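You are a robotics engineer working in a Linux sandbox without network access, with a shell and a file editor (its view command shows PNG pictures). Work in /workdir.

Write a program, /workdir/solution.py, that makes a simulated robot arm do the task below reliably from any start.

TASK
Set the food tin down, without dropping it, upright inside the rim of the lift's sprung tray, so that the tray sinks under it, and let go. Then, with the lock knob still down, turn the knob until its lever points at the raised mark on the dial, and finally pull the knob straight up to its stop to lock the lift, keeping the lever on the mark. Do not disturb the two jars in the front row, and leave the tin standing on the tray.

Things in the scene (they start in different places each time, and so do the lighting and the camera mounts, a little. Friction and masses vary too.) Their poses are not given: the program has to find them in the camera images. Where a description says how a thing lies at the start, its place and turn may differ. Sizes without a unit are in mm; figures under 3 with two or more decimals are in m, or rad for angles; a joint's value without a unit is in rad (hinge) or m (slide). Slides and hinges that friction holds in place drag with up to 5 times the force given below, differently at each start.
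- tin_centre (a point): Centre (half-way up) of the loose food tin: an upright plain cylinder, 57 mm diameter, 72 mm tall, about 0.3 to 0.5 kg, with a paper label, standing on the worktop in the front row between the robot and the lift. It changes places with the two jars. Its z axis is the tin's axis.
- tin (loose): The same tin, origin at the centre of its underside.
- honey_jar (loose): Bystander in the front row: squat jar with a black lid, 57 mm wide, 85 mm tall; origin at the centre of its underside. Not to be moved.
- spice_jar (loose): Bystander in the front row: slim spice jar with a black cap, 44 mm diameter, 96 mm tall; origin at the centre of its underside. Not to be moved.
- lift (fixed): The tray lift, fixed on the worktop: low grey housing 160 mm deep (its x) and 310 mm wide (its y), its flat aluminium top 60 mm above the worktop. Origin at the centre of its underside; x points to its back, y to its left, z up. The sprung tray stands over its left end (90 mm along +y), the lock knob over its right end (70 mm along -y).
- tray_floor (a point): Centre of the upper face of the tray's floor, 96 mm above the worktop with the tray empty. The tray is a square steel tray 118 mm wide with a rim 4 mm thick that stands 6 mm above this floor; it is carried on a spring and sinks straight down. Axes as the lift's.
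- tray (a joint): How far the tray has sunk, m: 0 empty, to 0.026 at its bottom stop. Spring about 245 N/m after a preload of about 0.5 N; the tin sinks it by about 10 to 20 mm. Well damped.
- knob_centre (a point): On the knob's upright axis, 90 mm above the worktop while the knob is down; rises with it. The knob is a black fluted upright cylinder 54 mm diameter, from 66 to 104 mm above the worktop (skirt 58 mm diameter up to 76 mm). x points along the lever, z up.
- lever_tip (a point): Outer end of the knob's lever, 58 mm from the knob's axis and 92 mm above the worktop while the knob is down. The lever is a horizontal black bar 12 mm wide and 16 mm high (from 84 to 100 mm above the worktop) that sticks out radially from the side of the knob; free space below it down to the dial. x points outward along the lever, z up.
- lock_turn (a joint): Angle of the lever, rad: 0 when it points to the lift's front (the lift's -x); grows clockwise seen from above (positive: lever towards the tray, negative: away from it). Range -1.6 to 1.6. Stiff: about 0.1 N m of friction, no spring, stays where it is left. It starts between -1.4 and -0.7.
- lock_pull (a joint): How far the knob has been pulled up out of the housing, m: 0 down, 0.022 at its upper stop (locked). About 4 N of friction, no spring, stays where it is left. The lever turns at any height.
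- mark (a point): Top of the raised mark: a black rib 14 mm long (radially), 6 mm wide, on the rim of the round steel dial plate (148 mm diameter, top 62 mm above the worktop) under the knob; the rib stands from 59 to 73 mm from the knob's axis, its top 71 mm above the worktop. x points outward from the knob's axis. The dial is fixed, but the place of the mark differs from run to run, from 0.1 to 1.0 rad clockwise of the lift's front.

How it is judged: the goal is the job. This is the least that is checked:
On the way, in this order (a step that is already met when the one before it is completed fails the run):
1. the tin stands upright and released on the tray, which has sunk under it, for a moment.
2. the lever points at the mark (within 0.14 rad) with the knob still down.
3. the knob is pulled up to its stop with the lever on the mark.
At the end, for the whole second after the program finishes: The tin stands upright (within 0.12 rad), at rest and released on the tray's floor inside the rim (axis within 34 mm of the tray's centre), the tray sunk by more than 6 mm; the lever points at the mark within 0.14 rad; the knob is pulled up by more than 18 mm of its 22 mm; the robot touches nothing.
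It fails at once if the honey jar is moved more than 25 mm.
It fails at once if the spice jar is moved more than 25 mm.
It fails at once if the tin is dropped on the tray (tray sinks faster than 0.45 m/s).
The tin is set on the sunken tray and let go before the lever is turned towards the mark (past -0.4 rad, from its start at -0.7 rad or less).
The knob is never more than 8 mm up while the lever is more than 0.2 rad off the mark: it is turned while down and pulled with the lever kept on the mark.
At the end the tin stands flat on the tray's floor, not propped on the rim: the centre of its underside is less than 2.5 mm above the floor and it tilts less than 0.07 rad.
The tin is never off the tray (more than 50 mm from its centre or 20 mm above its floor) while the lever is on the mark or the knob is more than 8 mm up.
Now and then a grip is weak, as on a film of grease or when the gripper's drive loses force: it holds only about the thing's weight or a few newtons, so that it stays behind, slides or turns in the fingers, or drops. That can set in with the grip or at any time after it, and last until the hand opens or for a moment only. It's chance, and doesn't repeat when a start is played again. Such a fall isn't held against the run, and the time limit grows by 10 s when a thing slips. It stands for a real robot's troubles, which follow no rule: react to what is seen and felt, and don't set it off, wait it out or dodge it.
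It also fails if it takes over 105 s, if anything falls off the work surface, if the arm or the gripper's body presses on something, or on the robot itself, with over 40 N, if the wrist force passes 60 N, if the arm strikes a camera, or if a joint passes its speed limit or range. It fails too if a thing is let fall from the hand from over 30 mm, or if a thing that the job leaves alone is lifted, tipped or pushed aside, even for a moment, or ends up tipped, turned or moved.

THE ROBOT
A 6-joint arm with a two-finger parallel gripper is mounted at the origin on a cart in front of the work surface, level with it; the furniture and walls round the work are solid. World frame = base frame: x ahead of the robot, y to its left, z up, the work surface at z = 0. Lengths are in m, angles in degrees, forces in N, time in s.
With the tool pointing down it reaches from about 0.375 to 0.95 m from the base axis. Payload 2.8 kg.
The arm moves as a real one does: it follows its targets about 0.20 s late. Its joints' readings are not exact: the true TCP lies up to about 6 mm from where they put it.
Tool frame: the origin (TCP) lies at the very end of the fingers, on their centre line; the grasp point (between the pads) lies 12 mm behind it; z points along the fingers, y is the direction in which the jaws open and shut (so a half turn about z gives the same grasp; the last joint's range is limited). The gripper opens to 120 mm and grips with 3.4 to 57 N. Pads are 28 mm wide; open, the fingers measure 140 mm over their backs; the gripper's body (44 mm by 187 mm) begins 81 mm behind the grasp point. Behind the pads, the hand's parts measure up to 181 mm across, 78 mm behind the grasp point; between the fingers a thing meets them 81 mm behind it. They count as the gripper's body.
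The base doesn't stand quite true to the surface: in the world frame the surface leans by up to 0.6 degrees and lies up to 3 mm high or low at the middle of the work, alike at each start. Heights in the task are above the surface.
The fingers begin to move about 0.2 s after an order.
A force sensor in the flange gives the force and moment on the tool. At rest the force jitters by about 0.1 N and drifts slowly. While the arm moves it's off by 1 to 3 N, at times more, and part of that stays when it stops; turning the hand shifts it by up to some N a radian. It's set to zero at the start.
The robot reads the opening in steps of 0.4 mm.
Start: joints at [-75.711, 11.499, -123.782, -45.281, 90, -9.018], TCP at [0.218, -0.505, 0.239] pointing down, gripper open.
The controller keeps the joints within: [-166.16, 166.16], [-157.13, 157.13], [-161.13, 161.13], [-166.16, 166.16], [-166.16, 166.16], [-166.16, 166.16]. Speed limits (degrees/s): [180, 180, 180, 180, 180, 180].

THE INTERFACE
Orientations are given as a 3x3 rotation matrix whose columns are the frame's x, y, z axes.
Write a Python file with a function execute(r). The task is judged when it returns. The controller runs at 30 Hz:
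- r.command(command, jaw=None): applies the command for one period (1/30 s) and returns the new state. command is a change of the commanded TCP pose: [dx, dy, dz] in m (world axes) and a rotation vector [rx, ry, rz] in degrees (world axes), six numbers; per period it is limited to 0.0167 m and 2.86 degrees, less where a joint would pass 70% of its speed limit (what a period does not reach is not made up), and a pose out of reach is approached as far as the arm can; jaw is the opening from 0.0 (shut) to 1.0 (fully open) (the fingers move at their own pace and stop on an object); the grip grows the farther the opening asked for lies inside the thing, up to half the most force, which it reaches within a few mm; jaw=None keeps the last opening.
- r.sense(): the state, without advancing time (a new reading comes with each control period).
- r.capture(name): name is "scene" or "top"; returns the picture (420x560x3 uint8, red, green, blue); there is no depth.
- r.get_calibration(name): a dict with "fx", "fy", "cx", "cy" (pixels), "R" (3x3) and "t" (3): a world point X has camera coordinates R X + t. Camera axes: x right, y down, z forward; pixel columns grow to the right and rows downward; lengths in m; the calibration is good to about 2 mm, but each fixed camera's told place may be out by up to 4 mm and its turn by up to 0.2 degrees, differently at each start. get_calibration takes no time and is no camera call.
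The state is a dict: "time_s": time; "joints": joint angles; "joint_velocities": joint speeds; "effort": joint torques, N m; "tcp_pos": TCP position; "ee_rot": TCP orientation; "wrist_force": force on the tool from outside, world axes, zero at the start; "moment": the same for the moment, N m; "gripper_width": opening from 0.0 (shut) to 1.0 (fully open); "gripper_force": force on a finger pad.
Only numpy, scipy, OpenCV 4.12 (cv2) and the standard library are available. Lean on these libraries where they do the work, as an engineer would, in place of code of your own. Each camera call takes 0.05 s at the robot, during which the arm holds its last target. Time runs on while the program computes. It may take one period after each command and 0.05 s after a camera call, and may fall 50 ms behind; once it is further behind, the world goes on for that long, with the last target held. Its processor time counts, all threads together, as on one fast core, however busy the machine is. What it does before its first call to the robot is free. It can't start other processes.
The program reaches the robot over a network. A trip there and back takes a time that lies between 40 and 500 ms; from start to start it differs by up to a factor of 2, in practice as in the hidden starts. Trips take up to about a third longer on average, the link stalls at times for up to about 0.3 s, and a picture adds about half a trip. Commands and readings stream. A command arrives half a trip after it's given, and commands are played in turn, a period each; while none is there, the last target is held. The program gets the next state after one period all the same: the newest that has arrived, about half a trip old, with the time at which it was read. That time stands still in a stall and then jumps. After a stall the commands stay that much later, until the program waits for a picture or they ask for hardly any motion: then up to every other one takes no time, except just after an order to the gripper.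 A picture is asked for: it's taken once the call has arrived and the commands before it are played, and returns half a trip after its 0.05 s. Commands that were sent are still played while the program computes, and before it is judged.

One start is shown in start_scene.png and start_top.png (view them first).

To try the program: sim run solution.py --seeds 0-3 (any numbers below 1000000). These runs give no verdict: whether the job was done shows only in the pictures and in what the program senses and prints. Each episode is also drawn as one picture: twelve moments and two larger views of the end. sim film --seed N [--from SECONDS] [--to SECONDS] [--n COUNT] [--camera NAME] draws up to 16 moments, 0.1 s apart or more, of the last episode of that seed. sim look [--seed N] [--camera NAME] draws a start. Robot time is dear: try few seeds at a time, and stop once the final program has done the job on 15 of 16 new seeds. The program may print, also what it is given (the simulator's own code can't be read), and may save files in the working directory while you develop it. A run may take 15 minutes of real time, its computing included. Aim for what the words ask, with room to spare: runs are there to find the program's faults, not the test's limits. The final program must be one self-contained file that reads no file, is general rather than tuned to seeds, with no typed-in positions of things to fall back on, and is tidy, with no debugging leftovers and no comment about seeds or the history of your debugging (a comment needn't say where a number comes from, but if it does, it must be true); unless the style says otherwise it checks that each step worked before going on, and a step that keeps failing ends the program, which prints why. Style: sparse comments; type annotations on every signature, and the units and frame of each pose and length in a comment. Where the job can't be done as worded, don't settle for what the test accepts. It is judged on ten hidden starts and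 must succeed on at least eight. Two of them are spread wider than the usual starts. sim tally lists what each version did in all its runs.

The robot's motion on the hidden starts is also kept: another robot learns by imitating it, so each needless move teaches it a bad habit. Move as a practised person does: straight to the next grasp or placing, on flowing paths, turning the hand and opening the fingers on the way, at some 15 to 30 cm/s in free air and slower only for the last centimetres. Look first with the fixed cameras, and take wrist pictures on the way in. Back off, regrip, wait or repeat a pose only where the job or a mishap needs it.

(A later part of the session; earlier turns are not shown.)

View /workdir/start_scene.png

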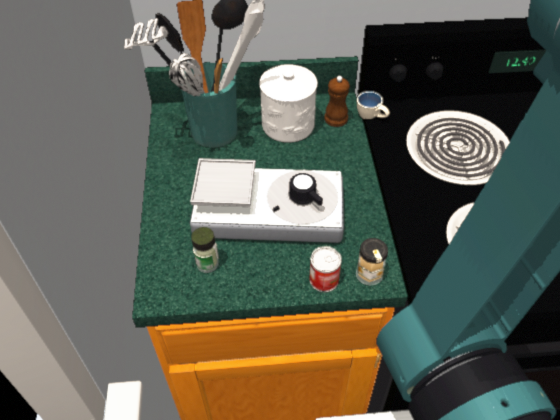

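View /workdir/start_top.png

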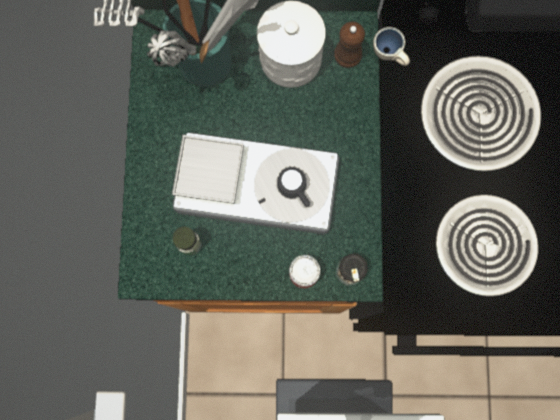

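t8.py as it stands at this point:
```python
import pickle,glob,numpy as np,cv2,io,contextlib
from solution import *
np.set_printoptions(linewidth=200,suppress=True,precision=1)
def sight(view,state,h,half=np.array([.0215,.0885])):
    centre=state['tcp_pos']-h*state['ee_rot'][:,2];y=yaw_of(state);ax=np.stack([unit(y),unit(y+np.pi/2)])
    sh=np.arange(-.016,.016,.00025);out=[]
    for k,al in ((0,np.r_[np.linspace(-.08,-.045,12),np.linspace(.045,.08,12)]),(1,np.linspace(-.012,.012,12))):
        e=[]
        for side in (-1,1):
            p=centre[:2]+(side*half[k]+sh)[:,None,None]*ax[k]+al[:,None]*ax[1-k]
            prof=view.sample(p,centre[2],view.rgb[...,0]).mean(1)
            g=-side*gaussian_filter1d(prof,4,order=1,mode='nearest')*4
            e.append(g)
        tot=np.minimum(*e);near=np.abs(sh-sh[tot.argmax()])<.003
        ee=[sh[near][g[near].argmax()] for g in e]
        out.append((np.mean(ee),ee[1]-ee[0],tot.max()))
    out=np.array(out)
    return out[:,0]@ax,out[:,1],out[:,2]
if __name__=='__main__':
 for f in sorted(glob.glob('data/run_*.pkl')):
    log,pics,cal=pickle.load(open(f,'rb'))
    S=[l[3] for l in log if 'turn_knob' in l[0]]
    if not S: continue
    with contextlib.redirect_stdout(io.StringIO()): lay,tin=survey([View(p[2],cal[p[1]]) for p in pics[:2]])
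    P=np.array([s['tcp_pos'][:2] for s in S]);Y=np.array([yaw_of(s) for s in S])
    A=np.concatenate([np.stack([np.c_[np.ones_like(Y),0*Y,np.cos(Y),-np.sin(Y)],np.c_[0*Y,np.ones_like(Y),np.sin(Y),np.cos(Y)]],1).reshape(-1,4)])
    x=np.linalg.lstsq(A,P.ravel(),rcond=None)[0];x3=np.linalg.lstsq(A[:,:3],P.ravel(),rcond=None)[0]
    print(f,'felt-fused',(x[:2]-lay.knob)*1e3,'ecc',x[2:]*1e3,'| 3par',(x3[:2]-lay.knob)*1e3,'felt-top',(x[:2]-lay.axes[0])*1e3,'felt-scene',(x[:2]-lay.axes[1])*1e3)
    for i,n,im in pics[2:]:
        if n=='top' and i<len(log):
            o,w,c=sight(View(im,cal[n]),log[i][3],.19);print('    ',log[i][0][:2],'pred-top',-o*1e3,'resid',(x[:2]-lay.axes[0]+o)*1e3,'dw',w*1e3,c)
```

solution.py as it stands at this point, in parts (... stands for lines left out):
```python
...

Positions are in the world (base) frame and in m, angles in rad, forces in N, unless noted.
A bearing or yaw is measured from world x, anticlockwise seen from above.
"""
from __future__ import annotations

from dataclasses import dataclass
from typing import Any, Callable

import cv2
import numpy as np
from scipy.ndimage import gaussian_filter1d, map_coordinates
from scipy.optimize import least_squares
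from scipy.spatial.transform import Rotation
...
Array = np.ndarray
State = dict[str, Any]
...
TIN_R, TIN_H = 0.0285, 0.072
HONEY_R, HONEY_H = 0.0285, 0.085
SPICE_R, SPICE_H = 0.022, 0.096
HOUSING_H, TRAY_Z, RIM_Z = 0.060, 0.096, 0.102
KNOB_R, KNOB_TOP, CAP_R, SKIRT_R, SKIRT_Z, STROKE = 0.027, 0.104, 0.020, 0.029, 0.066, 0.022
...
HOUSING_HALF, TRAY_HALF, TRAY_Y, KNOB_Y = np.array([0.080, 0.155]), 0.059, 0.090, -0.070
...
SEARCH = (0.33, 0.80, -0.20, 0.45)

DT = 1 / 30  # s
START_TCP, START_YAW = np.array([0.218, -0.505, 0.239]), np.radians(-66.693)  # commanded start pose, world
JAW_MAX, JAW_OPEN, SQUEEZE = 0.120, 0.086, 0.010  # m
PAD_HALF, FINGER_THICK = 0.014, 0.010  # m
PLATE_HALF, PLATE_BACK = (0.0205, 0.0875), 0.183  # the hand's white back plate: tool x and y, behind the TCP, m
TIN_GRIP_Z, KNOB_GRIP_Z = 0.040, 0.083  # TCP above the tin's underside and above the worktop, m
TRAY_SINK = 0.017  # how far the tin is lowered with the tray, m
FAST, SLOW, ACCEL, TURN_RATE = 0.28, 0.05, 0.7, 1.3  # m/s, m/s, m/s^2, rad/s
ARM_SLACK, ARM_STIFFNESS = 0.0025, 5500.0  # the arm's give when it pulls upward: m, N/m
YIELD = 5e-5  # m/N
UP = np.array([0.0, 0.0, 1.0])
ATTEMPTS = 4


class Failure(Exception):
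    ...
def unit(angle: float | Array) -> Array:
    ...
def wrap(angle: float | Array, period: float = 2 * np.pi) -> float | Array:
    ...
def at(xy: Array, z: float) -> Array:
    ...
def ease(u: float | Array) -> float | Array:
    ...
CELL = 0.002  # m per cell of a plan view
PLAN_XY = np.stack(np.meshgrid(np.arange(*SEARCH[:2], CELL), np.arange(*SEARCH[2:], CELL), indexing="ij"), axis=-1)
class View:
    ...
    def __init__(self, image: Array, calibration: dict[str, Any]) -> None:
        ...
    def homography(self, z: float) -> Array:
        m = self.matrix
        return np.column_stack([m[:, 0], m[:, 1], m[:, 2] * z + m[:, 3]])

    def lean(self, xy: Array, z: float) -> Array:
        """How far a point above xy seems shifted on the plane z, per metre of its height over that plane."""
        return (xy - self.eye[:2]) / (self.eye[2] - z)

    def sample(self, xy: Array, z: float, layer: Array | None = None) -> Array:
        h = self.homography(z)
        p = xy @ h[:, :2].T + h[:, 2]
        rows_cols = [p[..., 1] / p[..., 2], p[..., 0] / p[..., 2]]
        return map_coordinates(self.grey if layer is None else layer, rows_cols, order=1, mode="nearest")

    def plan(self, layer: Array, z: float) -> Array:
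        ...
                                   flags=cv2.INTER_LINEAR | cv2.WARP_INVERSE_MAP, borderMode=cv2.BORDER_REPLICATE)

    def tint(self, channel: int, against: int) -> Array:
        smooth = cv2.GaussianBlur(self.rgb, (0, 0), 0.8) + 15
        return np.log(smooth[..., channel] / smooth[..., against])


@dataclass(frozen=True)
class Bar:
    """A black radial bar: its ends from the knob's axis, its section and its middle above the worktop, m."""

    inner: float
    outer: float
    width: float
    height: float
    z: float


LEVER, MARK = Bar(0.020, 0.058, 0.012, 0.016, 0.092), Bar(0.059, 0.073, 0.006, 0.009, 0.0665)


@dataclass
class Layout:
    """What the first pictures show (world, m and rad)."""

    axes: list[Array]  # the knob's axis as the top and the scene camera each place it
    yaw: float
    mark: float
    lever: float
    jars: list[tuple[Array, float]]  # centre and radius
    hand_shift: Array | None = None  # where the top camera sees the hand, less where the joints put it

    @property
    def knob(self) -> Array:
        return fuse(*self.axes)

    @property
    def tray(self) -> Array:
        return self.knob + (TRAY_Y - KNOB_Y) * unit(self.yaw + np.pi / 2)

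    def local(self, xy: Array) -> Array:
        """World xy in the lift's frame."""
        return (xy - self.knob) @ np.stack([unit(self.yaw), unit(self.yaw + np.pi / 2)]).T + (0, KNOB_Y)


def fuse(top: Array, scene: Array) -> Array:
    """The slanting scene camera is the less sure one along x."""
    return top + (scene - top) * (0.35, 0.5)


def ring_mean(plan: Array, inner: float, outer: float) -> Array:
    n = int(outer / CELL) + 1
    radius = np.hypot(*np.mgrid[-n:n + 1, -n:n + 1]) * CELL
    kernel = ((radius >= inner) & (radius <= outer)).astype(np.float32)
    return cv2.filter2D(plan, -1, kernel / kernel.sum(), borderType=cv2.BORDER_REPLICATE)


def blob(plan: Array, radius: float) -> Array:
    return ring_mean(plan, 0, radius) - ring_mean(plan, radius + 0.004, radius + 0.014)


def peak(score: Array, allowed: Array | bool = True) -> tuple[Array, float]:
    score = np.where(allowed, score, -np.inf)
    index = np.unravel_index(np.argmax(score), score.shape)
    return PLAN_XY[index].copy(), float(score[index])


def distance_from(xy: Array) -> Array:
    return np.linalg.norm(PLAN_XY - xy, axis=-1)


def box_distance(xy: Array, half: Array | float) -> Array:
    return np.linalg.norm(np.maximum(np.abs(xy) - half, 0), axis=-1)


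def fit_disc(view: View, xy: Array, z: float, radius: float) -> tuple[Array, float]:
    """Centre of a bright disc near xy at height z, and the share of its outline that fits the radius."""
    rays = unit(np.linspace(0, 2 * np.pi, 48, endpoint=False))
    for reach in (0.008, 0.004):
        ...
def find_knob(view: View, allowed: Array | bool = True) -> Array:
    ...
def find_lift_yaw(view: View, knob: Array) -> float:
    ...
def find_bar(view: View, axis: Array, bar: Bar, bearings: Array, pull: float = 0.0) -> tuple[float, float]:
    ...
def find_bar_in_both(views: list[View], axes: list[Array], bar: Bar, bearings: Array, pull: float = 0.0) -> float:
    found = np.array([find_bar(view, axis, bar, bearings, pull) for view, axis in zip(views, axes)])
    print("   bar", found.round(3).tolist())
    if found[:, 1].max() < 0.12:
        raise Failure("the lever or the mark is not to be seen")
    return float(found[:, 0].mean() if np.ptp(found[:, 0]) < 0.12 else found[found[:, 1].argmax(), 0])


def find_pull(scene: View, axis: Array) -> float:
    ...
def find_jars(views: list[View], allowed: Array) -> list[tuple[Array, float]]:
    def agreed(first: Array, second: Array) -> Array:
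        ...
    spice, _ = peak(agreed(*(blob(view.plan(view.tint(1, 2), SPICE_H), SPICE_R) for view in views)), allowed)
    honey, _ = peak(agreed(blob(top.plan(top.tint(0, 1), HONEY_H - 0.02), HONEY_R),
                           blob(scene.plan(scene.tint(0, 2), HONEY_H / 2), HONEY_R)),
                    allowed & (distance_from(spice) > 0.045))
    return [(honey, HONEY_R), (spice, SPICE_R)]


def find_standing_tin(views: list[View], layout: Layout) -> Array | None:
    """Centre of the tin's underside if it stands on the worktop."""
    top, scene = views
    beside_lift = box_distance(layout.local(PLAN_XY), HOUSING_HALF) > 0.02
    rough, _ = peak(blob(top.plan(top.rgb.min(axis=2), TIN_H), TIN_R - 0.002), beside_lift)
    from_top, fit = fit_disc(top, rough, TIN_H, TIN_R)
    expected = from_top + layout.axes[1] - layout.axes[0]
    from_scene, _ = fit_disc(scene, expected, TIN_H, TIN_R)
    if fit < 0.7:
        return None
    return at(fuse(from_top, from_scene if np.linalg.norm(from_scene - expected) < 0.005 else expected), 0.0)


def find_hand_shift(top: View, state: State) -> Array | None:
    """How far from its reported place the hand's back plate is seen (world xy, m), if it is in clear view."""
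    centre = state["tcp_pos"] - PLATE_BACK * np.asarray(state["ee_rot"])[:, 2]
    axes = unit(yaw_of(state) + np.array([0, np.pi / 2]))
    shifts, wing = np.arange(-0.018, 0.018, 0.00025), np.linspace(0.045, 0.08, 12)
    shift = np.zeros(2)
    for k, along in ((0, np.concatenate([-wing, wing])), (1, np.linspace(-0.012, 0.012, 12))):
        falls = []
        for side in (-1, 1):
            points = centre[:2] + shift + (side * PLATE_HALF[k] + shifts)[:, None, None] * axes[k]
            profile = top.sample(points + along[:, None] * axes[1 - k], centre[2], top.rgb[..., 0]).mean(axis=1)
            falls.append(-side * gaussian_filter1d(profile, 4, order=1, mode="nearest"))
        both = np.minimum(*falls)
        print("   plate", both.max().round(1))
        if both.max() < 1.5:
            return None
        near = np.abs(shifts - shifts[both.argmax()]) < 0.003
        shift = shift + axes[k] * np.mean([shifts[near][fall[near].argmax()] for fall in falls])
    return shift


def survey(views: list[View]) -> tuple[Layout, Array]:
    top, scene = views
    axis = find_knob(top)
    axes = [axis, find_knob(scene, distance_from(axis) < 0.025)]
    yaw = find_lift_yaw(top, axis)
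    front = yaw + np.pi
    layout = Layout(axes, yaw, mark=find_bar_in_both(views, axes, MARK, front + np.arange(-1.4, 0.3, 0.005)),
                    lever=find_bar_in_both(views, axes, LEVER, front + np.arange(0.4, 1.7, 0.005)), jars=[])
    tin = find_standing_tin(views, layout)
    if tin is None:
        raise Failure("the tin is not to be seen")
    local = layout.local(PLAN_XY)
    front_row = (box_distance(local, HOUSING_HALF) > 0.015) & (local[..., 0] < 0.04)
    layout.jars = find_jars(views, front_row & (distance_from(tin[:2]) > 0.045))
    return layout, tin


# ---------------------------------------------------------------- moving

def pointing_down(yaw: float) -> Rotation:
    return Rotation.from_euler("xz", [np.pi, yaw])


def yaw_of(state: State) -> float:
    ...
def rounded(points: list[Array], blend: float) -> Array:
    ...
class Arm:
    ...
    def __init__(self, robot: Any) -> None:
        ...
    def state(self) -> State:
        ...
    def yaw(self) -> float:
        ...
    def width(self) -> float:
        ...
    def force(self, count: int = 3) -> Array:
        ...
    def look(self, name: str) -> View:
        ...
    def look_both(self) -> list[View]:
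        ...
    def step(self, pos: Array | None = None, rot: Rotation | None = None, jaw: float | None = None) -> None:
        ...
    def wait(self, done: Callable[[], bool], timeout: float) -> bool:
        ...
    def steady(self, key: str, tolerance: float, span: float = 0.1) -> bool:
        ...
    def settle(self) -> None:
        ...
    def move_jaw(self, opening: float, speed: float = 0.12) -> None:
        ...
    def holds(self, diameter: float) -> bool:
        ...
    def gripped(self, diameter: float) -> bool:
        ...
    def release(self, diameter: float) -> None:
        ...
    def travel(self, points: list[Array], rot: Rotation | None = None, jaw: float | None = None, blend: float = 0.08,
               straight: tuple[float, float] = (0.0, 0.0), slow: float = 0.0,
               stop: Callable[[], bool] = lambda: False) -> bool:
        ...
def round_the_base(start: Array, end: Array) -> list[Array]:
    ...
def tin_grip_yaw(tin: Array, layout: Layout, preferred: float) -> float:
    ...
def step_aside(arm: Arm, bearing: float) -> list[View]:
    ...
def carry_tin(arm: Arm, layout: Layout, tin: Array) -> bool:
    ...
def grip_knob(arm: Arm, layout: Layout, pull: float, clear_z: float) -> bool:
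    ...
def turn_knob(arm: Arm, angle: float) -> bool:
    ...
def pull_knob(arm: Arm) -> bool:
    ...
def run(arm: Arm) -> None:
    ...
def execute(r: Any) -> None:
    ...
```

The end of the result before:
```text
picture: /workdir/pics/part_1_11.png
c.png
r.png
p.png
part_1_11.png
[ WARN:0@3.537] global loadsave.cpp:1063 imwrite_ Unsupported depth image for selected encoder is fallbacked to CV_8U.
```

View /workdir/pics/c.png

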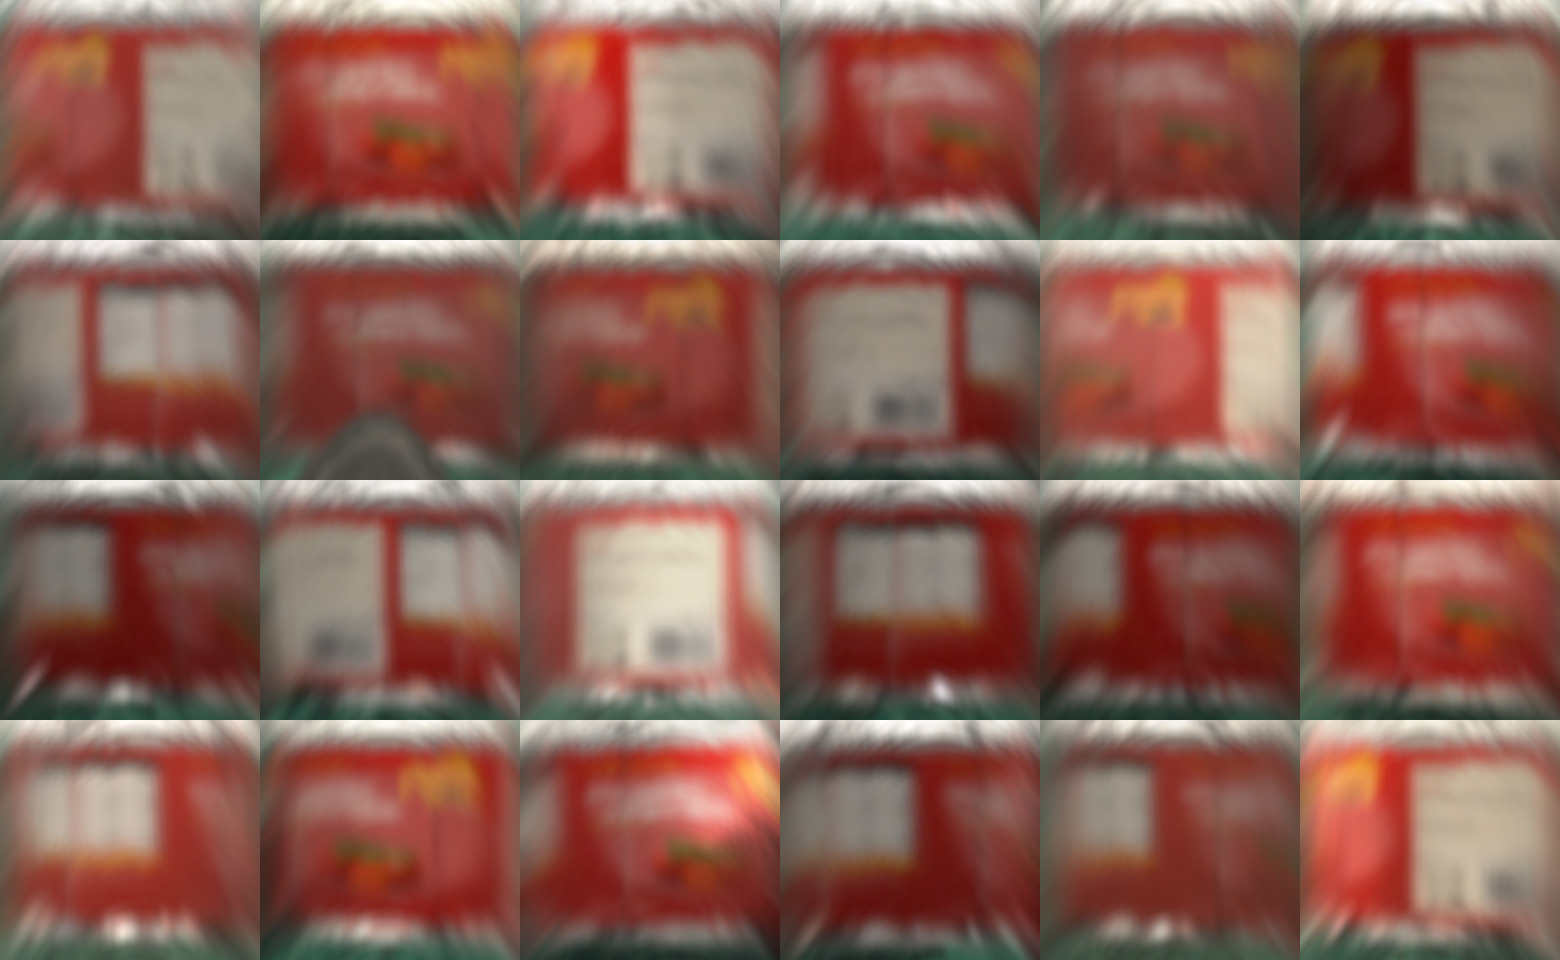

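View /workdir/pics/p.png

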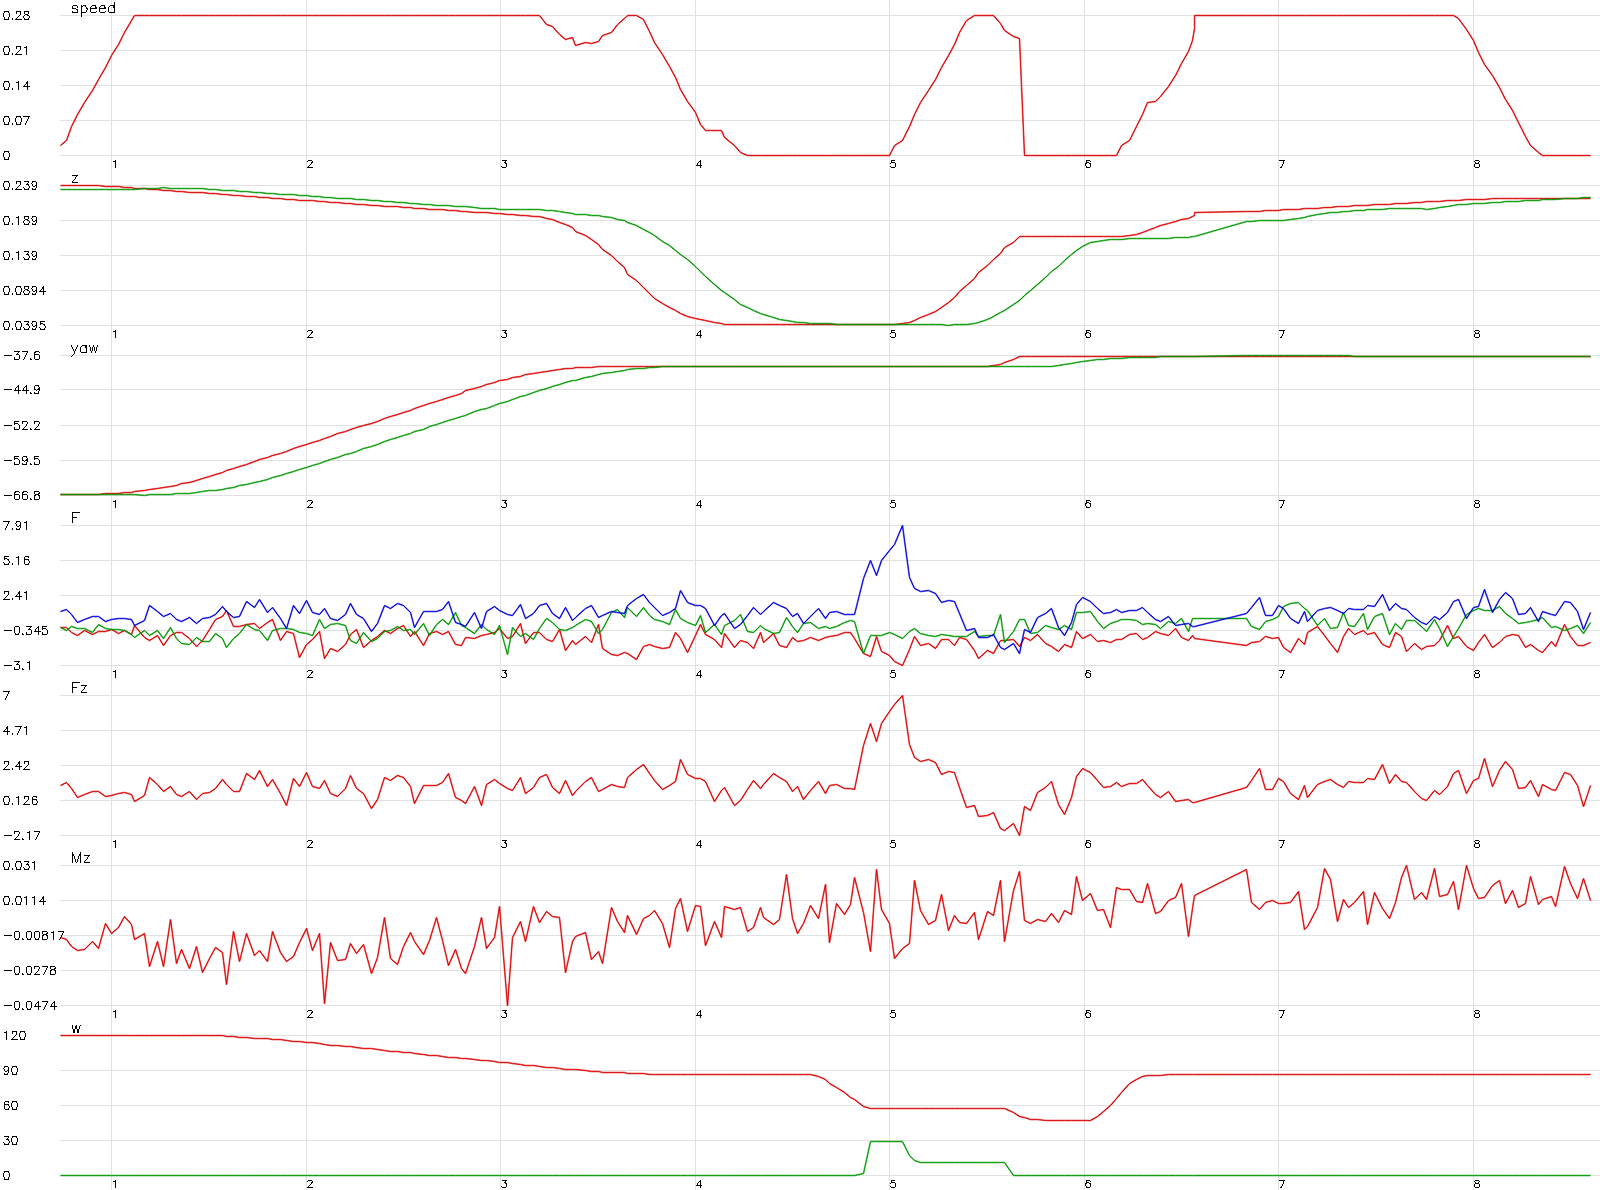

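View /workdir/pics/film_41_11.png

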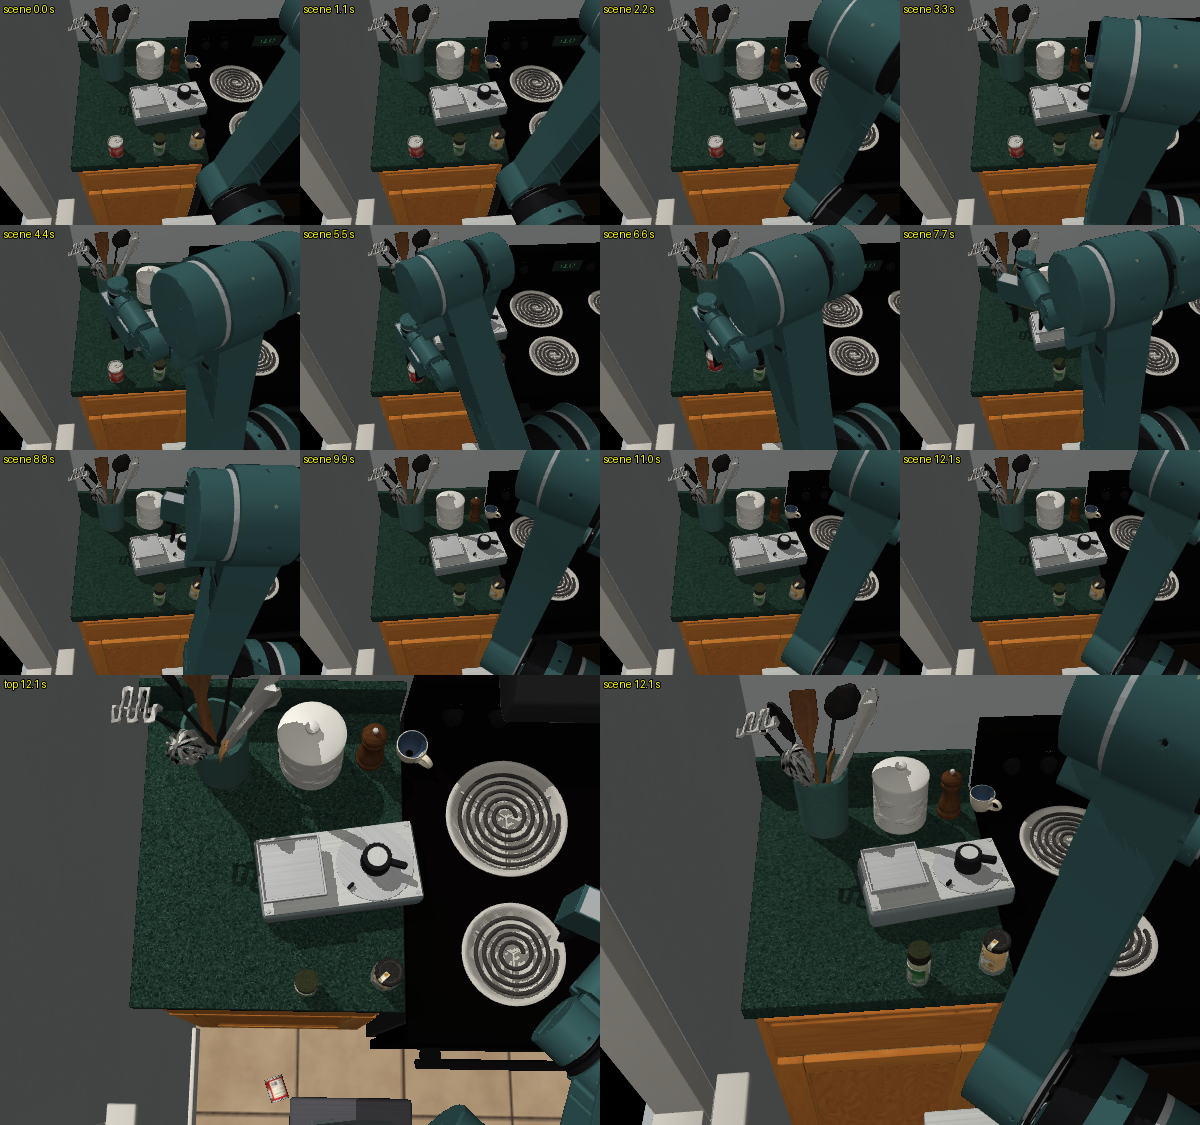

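```bash
cd /workdir; cp solution.py v1.py; python3 - <<'E'
s=open('solution.py').read()
def rep(a,b):
    global s
    assert s.count(a)==1,a
    s=s.replace(a,b)
def between(a,b,new):
    global s
    i=s.index(a); j=s.index(b) if b else len(s)
    s=s[:i]+new+s[j:]
rep('''TIN_GRIP_Z, KNOB_GRIP_Z = 0.040, 0.083  # TCP above the tin's underside and above the worktop, m
TRAY_SINK = 0.017  # how far the tin is lowered with the tray, m
''','''CAMERA_BIAS = np.array([0.003, 0.0025])  # the cameras' mean offset from the arm's readings, world xy, m
TIN_GRIP_DEPTH = 0.022  # TCP below the standing tin's lid, m
KNOB_GRIP_Z, OVER_TIN_Z = 0.083, 0.205  # TCP above the worktop, m
TRAY_SINK = 0.014  # under a tin of middling weight, m
FIRM_GRIP, FIRM_TORQUE = 20.0, 0.2  # more than a weak grip gives: N on a pad, N m on the knob
ON_MARK = 0.07  # rad
''')
rep('''    def sample(self, xy''','''    def colours(self, points: Array, image: Array) -> Array:
        """The image's values at a 2-d array of world points."""
        p = points.astype(np.float32) @ self.matrix[:, :3].T.astype(np.float32) + self.matrix[:, 3].astype(np.float32)
        return cv2.remap(image, p[..., :2] / p[..., 2:], None, cv2.INTER_LINEAR, borderMode=cv2.BORDER_REPLICATE)

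    def sample(self, xy''')
rep('''        return np.log(smooth[..., channel] / smooth[..., against])
''','''        return np.log(smooth[..., channel] / smooth[..., against])

    @cached_property
    def redness(self) -> Array:
        return np.clip(2 * (self.tint(0, 1) - 2 * np.maximum(self.tint(1, 2), 0) - 0.15), 0, 1)
''')
rep("from typing","from functools import cached_property\nfrom typing")
between("@dataclass\nclass Layout","def ring_mean",'''@dataclass
class Tin:
    centre: Array  # world, m
    lid: Array  # unit vector from the centre to the lid, world

    @property
    def standing(self) -> bool:
        return self.lid[2] > 0.5


@dataclass
class Layout:
    """What is known of the scene (world, m and rad). Pairs are the top camera's, then the scene camera's."""

    first_views: list[View]
    axes: list[Array]  # the knob's axis as each camera places it
    yaw: float
    mark: float
    lever: float
    pull: float = 0.0
    jars: tuple[tuple[Array, float], ...] = ()  # centre and radius
    hand_shift: Array | None = None  # where the top camera sees the hand, less where the joints put it

    @property
    def knob(self) -> Array:
        """The slanting scene camera counts less along x."""
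        return self.axes[0] + (self.axes[1] - self.axes[0]) * (0.35, 0.5) - CAMERA_BIAS

    @property
    def tray(self) -> Array:
        return self.knob + (TRAY_Y - KNOB_Y) * unit(self.yaw + np.pi / 2)

    def shift(self, camera: int) -> Array:
        """How far from its place a camera sees a thing."""
        return self.axes[camera] - self.knob

    def local(self, xy: Array) -> Array:
        """World xy in the lift's frame."""
        return (xy - self.knob) @ unit(self.yaw + np.array([0, np.pi / 2])).T + (0, KNOB_Y)

    def off_tray_centre(self, xy: Array) -> Array:
        return np.abs(self.local(xy) - (0, TRAY_Y)).max(axis=-1)

    def support(self, xy: Array) -> Array:
        """Height of what would carry the tin at xy."""
        housing = np.where(box_distance(self.local(xy), HOUSING_HALF) > 0, 0.0, HOUSING_H)
        return np.where(self.off_tray_centre(xy) < TRAY_HALF, TRAY_Z - TRAY_SINK, housing)

    def in_tray(self, tin: Tin | None) -> bool:
        return tin is not None and tin.standing and self.off_tray_centre(tin.centre[:2]) < 0.021


''')
rep('''    print("   bar", found.round(3).tolist())
''','')
rep('''        print("   plate", both.max().round(1))
''','')
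between("def find_standing_tin","def find_hand_shift",'''def find_tin_on_worktop(top: View, layout: Layout) -> Tin | None:
    """The tin, if it stands on the worktop, from its bright lid."""
    beside_lift = box_distance(layout.local(PLAN_XY), HOUSING_HALF) > 0.02
    rough, _ = peak(blob(top.plan(top.rgb.min(axis=2), TIN_H), TIN_R - 0.002), beside_lift)
    xy, fit = fit_disc(top, rough, TIN_H, TIN_R)
    return Tin(at(xy - layout.shift(0), TIN_H / 2), UP) if fit > 0.75 else None


def tin_surface(axis: Array, to_eye: Array) -> tuple[Array, Array, Array, Array]:
    """From the tin's centre: outline points, their outward directions, and points on the label and the near end."""
    axis = axis * (1 if axis @ to_eye > 0 else -1)
    side = np.cross(axis, to_eye)
    side /= np.linalg.norm(side)
    front = np.cross(side, axis)
    ring = unit(np.linspace(0, 2 * np.pi, 28, endpoint=False)) @ np.array([side, front])
    far = ring[ring @ front > 0.1]
    lengthwise = np.linspace(-0.4, 0.4, 6)[:, None] * TIN_H * axis
    outline = np.vstack([TIN_R * ring + axis * TIN_H / 2, TIN_R * far - axis * TIN_H / 2,
                         lengthwise + TIN_R * side, lengthwise - TIN_R * side])
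    outward = np.vstack([ring, far - axis, np.tile(side, (6, 1)), np.tile(-side, (6, 1))])
    outward[:28] += axis * np.where(ring @ front > 0, -1, 1)[:, None] * np.abs(ring @ front)[:, None]
    outward -= np.outer(outward @ to_eye, to_eye)
    outward /= np.linalg.norm(outward, axis=1, keepdims=True)
    label = (TIN_R * far[::2, None] + lengthwise[::2] + 0.08 * TIN_H * axis).reshape(-1, 3)
    return outline, outward, label, 0.6 * TIN_R * ring[::3] + axis * TIN_H / 2


def match_tin(views: dict[int, View], layout: Layout, near: Array, reach: float, step: float,
              axes: list[Array]) -> tuple[Tin, float]:
    """The place within reach of `near`, and the axis, that best fit new edges and the red label; and that fit."""
    offsets = np.arange(-reach, reach + step / 2, step)
    xy = near + np.stack(np.meshgrid(offsets, offsets), axis=-1).reshape(-1, 2)
    floor = layout.support(xy)
    heights = np.array([TIN_H / 2 if axis[2] > 0.5 else TIN_R for axis in axes])
    scores = np.zeros((len(axes), len(xy)))
    for camera, view in views.items():
        change = view.rgb - layout.first_views[camera].rgb
        to_eye = view.eye - at(near, 0.07)
        for i, axis in enumerate(axes):
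            centres = np.column_stack([xy + layout.shift(camera), floor + heights[i]])[:, None]
            outline, outward, label, end = tin_surface(axis, to_eye / np.linalg.norm(to_eye))
            inner, outer = (centres + outline + d * outward for d in (-0.002, 0.002))
            edges = [np.abs(view.colours(inner, image) - view.colours(outer, image)).sum(axis=-1)
                     for image in (view.rgb, change)]
            red = [view.colours(p, view.redness).mean(axis=1) for p in (centres + label, centres + end, outer)]
            scores[i] += np.tanh(np.minimum(*edges) / 120).mean(axis=1) + 0.4 * (red[0] - red[1] - red[2])
    i, k = np.unravel_index(scores.argmax(), scores.shape)
    return Tin(at(xy[k], floor[k] + heights[i]), axes[i]), float(scores[i, k] / len(views))


def find_tin(views: list[View], layout: Layout) -> Tin | None:
    """The tin after a mishap: standing or lying, on the worktop, the housing or the tray."""
    if (tin := find_tin_on_worktop(views[0], layout)) is not None:
        return tin
    floor = layout.support(PLAN_XY)
    red = sum((floor == z) * ring_mean(view.plan(view.redness, z + 0.04), 0, 0.03)
              for view in views for z in np.unique(floor))
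    both = dict(enumerate(views))
    lying = [at(unit(heading), 0.0) for heading in np.radians(np.arange(0, 180, 12))]
    tin, _ = match_tin(both, layout, peak(red)[0], 0.04, 0.004, [UP, *lying])
    axes = [UP] if tin.standing else list(Rotation.from_euler("z", np.arange(-0.15, 0.16, 0.03)).apply(tin.lid))
    tin, fit = match_tin(both, layout, tin.centre[:2], 0.005, 0.001, axes)
    print("   tin fit", tin, fit)
    if fit < TIN_FIT:
        return None
    if not tin.standing:
        # The label is the lighter in its upper half.
        across = TIN_R * unit(np.linspace(0.4, np.pi - 0.1, 24)) @ np.array([np.cross(UP, tin.lid), UP])
        band = np.linspace(0.006, 0.024, 8)[:, None, None] * tin.lid
        green = [np.log(views[0].colours(tin.centre + at(layout.shift(0), 0.0) + across + side * band,
                                         views[0].rgb)[..., 1] + 15).mean() for side in (1, -1)]
        print("   green", green[0] - green[1])
        tin.lid = tin.lid * np.sign(green[0] - green[1])
    return tin


def tin_is_in_tray(views: dict[int, View], layout: Layout) -> bool:
    tin, fit = match_tin(views, layout, layout.tray, 0.032, 0.002, [UP])
    print("   in tray", layout.local(tin.centre[:2]) - (0, TRAY_Y), fit)
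    return fit > TIN_FIT and layout.in_tray(tin)


''')
rep("LEVER, MARK = ","TIN_FIT, BAR_CONTRAST = 0.4, 0.14  # the least that counts as seen\nLEVER, MARK = ")
rep("found[:, 1].max() < 0.12","found[:, 1].max() < BAR_CONTRAST")
between("def survey(","# ---------------------------------------------------------------- moving",'''def survey(views: list[View]) -> tuple[Layout, Tin]:
    top, scene = views
    axis = find_knob(top)
    axes = [axis, find_knob(scene, distance_from(axis) < 0.025)]
    yaw = find_lift_yaw(top, axis)
    front = yaw + np.pi
    layout = Layout(views, axes, yaw, mark=find_bar_in_both(views, axes, MARK, front + np.arange(-1.4, 0.3, 0.005)),
                    lever=find_bar_in_both(views, axes, LEVER, front + np.arange(0.4, 1.7, 0.005)))
    tin = find_tin_on_worktop(top, layout)
    if tin is None:
        raise Failure("the tin is not to be seen")
    local = layout.local(PLAN_XY)
    front_row = (box_distance(local, HOUSING_HALF) > 0.015) & (local[..., 0] < 0.04)
    jars = find_jars(views, front_row & (distance_from(tin.centre[:2]) > 0.045))
    layout.jars = tuple((centre - layout.shift(0), radius) for centre, radius in jars)
    return layout, tin


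''')
open('solution.py','w').write(s)
E
cat > t10.py <<'E'
import pickle,glob,time,numpy as np,cv2
from solution import *
np.set_printoptions(linewidth=200,suppress=True,precision=3)
for f in sorted(glob.glob('data/run_*.pkl')):
    log,pics,cal=pickle.load(open(f,'rb'));V=[View(p[2],cal[p[1]]) for p in pics]
    lay,tin=survey(V[:2]);print(f,len(V),lay.knob)
    t=time.process_time();r=find_tin(V[-2:],lay);print('  ->',r,'%.2f'%(time.process_time()-t))
    if len(V)>6:
        t=time.process_time();tin_is_in_tray({1:V[-5]},lay);print('   %.2f'%(time.process_time()-t))
        rg=lay.mark+np.arange(-.4,.4,.01)
        print('  before turn',np.array([find_bar(V[-6+c],lay.axes[c],LEVER,rg) for c in(0,1)])-(lay.mark,0),'after',np.array([find_bar(V[-4+c],lay.axes[c],LEVER,rg) for c in(0,1)]).ravel()-(lay.mark,0)*2)
        M=[l[3] for l in log if 'turn_knob' in l[0]];b=np.mean([l[3]['moment'][2] for l in log if 'grip_knob' in l[0] and 'move_jaw' in l[0]])
        y=np.array([yaw_of(s) for s in M]);mz=np.array([s['moment'][2] for s in M])-b;print('  Mz',mz[np.abs(y-y[0])>.04][::4])
        c,_=fit_disc(V[-1],lay.axes[1],KNOB_TOP+.022,CAP_R);print('  pull',find_pull(V[-1],lay.axes[1]),(c-lay.axes[1])*1e3)
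    else: tin_is_in_tray({1:V[-1]},lay)
E
python3 t10.py | tr -d '\n' | sed 's/data\/run/\n\ndata\/run/g; s/   */ /g'
```

```text


data/run_0.12705_17895.pkl 8 [0.651 0.023] tin fit Tin(centre=array([0.639, 0.187, 0.118]), lid=array([0., 0., 1.])) 0.9027268588542938 -> Tin(centre=array([0.639, 0.187, 0.118]), lid=array([0., 0., 1.])) 0.19 in tray [0.007 0.005] 1.0024042129516602 0.01 before turn [[-0.4 0.033] [-0.4 0.02 ]] after [-0.26 0.069 -0.01 0.231] Mz [0.134 0.187 0.242 0.269 0.291 0.269 0.247 0.216] pull 0.0225 [0.612 0.121]

data/run_0.13128_18122.pkl 4 [0.586 0.121] -> Tin(centre=array([0.442, 0.146, 0.036]), lid=array([0., 0., 1.])) 0.02 in tray [0.02 0.034] 0.01775416173040867

data/run_0.13379_18099.pkl 9 [0.623 0.026] tin fit Tin(centre=array([0.713, 0.184, 0.036]), lid=array([0., 0., 1.])) 0.5338296666741371 -> Tin(centre=array([0.713, 0.184, 0.036]), lid=array([0., 0., 1.])) 0.19 in tray [0.01 0.004] 0.9608917832374573 0.01 before turn [[0.31 0.063] [0.31 0.04 ]] after [0.02 0.157 0.03 0.189] Mz [0.371 0.394 0.401 0.427 0.44 0.452 0.459 0.507 0.475 0.531 0.539 0.531 0.561 0.559 0.537] pull 0.022000000000000002 [0.224 0.181]

data/run_0.13928_17883.pkl 4 [0.677 0.072] -> Tin(centre=array([0.531, 0.212, 0.036]), lid=array([0., 0., 1.])) 0.02 in tray [-0.033 -0.027] 0.021790267899632454

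data/run_0.13973_18112.pkl 4 [0.688 0.089] tin fit Tin(centre=array([0.531, 0.323, 0.029]), lid=array([-0.365, 0.931, 0. ])) 0.981209009885788 green 0.4016738 -> Tin(centre=array([0.531, 0.323, 0.029]), lid=array([-0.365, 0.931, 0. ])) 0.22 in tray [-0.024 -0.023] 0.04770543426275253

data/run_0.14811_18112.pkl 4 [0.63 0.015] tin fit Tin(centre=array([ 0.625, -0.146, 0.029]), lid=array([0.526, 0.851, 0. ])) 0.24408423155546188 -> None 0.22 in tray [-0.019 0.033] 0.11864999681711197

data/run_0.15725_17808.pkl 8 [0.662 0.164] tin fit Tin(centre=array([0.635, 0.326, 0.118]), lid=array([0., 0., 1.])) 0.838786780834198 -> Tin(centre=array([0.635, 0.326, 0.118]), lid=array([0., 0., 1.])) 0.18 in tray [-0.001 0.006] 1.0227019786834717 0.01 before turn [[-0.28 0.047] [ 0.22 0.042]] after [0.02 0.151 0.03 0.23 ] Mz [0.339 0.361 0.382 0.408 0.407 0.43 0.427 0.444 0.451 0.46 0.487 0.477] pull 0.022000000000000002 [-0.113 0.188]

data/run_0.15792_18119.pkl 4 [0.648 0.033] tin fit Tin(centre=array([0.619, 0.2 , 0.118]), lid=array([0., 0., 1.])) 0.8327396214008331 -> Tin(centre=array([0.619, 0.2 , 0.118]), lid=array([0., 0., 1.])) 0.20 in tray [-0.003 0.009] 0.8905583620071411

data/run_0.17122_17888.pkl 8 [0.588 0.152] tin fit Tin(centre=array([0.603, 0.314, 0.118]), lid=array([0., 0., 1.])) 0.950556218624115 -> Tin(centre=array([0.603, 0.314, 0.118]), lid=array([0., 0., 1.])) 0.19 in tray [-0. 0.004] 1.1201159954071045 0.01 before turn [[-0.12 0.003] [ 0.25 0.015]] after [0.03 0.242 0.03 0.298] Mz [0.175 0.177 0.21 0.2 0.195 0.171 0.158 0.125 0.142 0.119 0.103 0.116 0.101 0.086 0.084] pull 0.0225 [0.387 0.231]

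data/run_0.17142_18121.pkl 9 [0.605 0.041] tin fit Tin(centre=array([0.64 , 0.202, 0.118]), lid=array([0., 0., 1.])) 0.8761436641216278 -> Tin(centre=array([0.64 , 0.202, 0.118]), lid=array([0., 0., 1.])) 0.20 in tray [0.005 0.005] 0.9975919127464294 0.01 before turn [[ 0.39 0.038] [-0.1 0.029]] after [ 0.01 0.154 -0.02 0.212] Mz [0.391 0.401 0.41 0.392 0.399 0.384 0.368 0.355 0.352 0.336 0.314 0.284 0.276] pull 0.025 [ 3.291 -0.35 ]

data/run_0.17259_18100.pkl 9 [ 0.636 -0.011] tin fit Tin(centre=array([0.657, 0.15 , 0.118]), lid=array([0., 0., 1.])) 0.7330473959445953 -> Tin(centre=array([0.657, 0.15 , 0.118]), lid=array([0., 0., 1.])) 0.21 in tray [0.006 0.003] 0.786200761795044 0.01 before turn [[-0.4 0.17 ] [ 0.11 0.061]] after [-0.03 0.103 -0.02 0.056] Mz [0.124 0.144 0.176 0.161 0.159 0.153 0.123 0.109] pull 0.0245 [ 2.92 -0.16]

data/run_0.18452_17887.pkl 8 [0.576 0.098] tin fit Tin(centre=array([0.604, 0.259, 0.118]), lid=array([0., 0., 1.])) 0.9345926940441132 -> Tin(centre=array([0.604, 0.259, 0.118]), lid=array([0., 0., 1.])) 0.21 in tray [0.001 0.004] 1.0581414699554443 0.01 before turn [[0.24 0.222] [0.34 0.04 ]] after [0.02 0.287 0.03 0.259] Mz [0.171 0.16 0.162 0.175 0.16 0.163 0.149 0.147 0.137 0.136 0.107 0.115 0.088] pull 0.022000000000000002 [ 0.154 -0.021]

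data/run_0.19776_17893.pkl 8 [0.596 0.008] tin fit Tin(centre=array([0.603, 0.17 , 0.118]), lid=array([0., 0., 1.])) 0.9540069997310638 -> Tin(centre=array([0.603, 0.17 , 0.118]), lid=array([0., 0., 1.])) 0.20 in tray [-0. 0.002] 1.0492987632751465 0.01 before turn [[0.39 0.021] [0.27 0.062]] after [0.04 0.292 0.02 0.228] Mz [0.371 0.379 0.371 0.388 0.366 0.368 0.373 0.365 0.363 0.367 0.378 0.377 0.379] pull 0.0225 [0.656 0.231]

data/run_0.19900_18119.pkl 9 [0.635 0.014] tin fit Tin(centre=array([0.663, 0.177, 0.118]), lid=array([0., 0., 1.])) 0.7629120051860809 -> Tin(centre=array([0.663, 0.177, 0.118]), lid=array([0., 0., 1.])) 0.19 in tray [0.003 0.006] 0.8332431316375732 0.01 before turn [[ 0.14 0.129] [-0.21 0.029]] after [-0.01 0.147 0.01 0.172] Mz [0.163 0.159 0.171 0.171 0.183 0.152 0.138 0.126 0.122] pull 0.0225 [ 0.501 -0.14 ]
```

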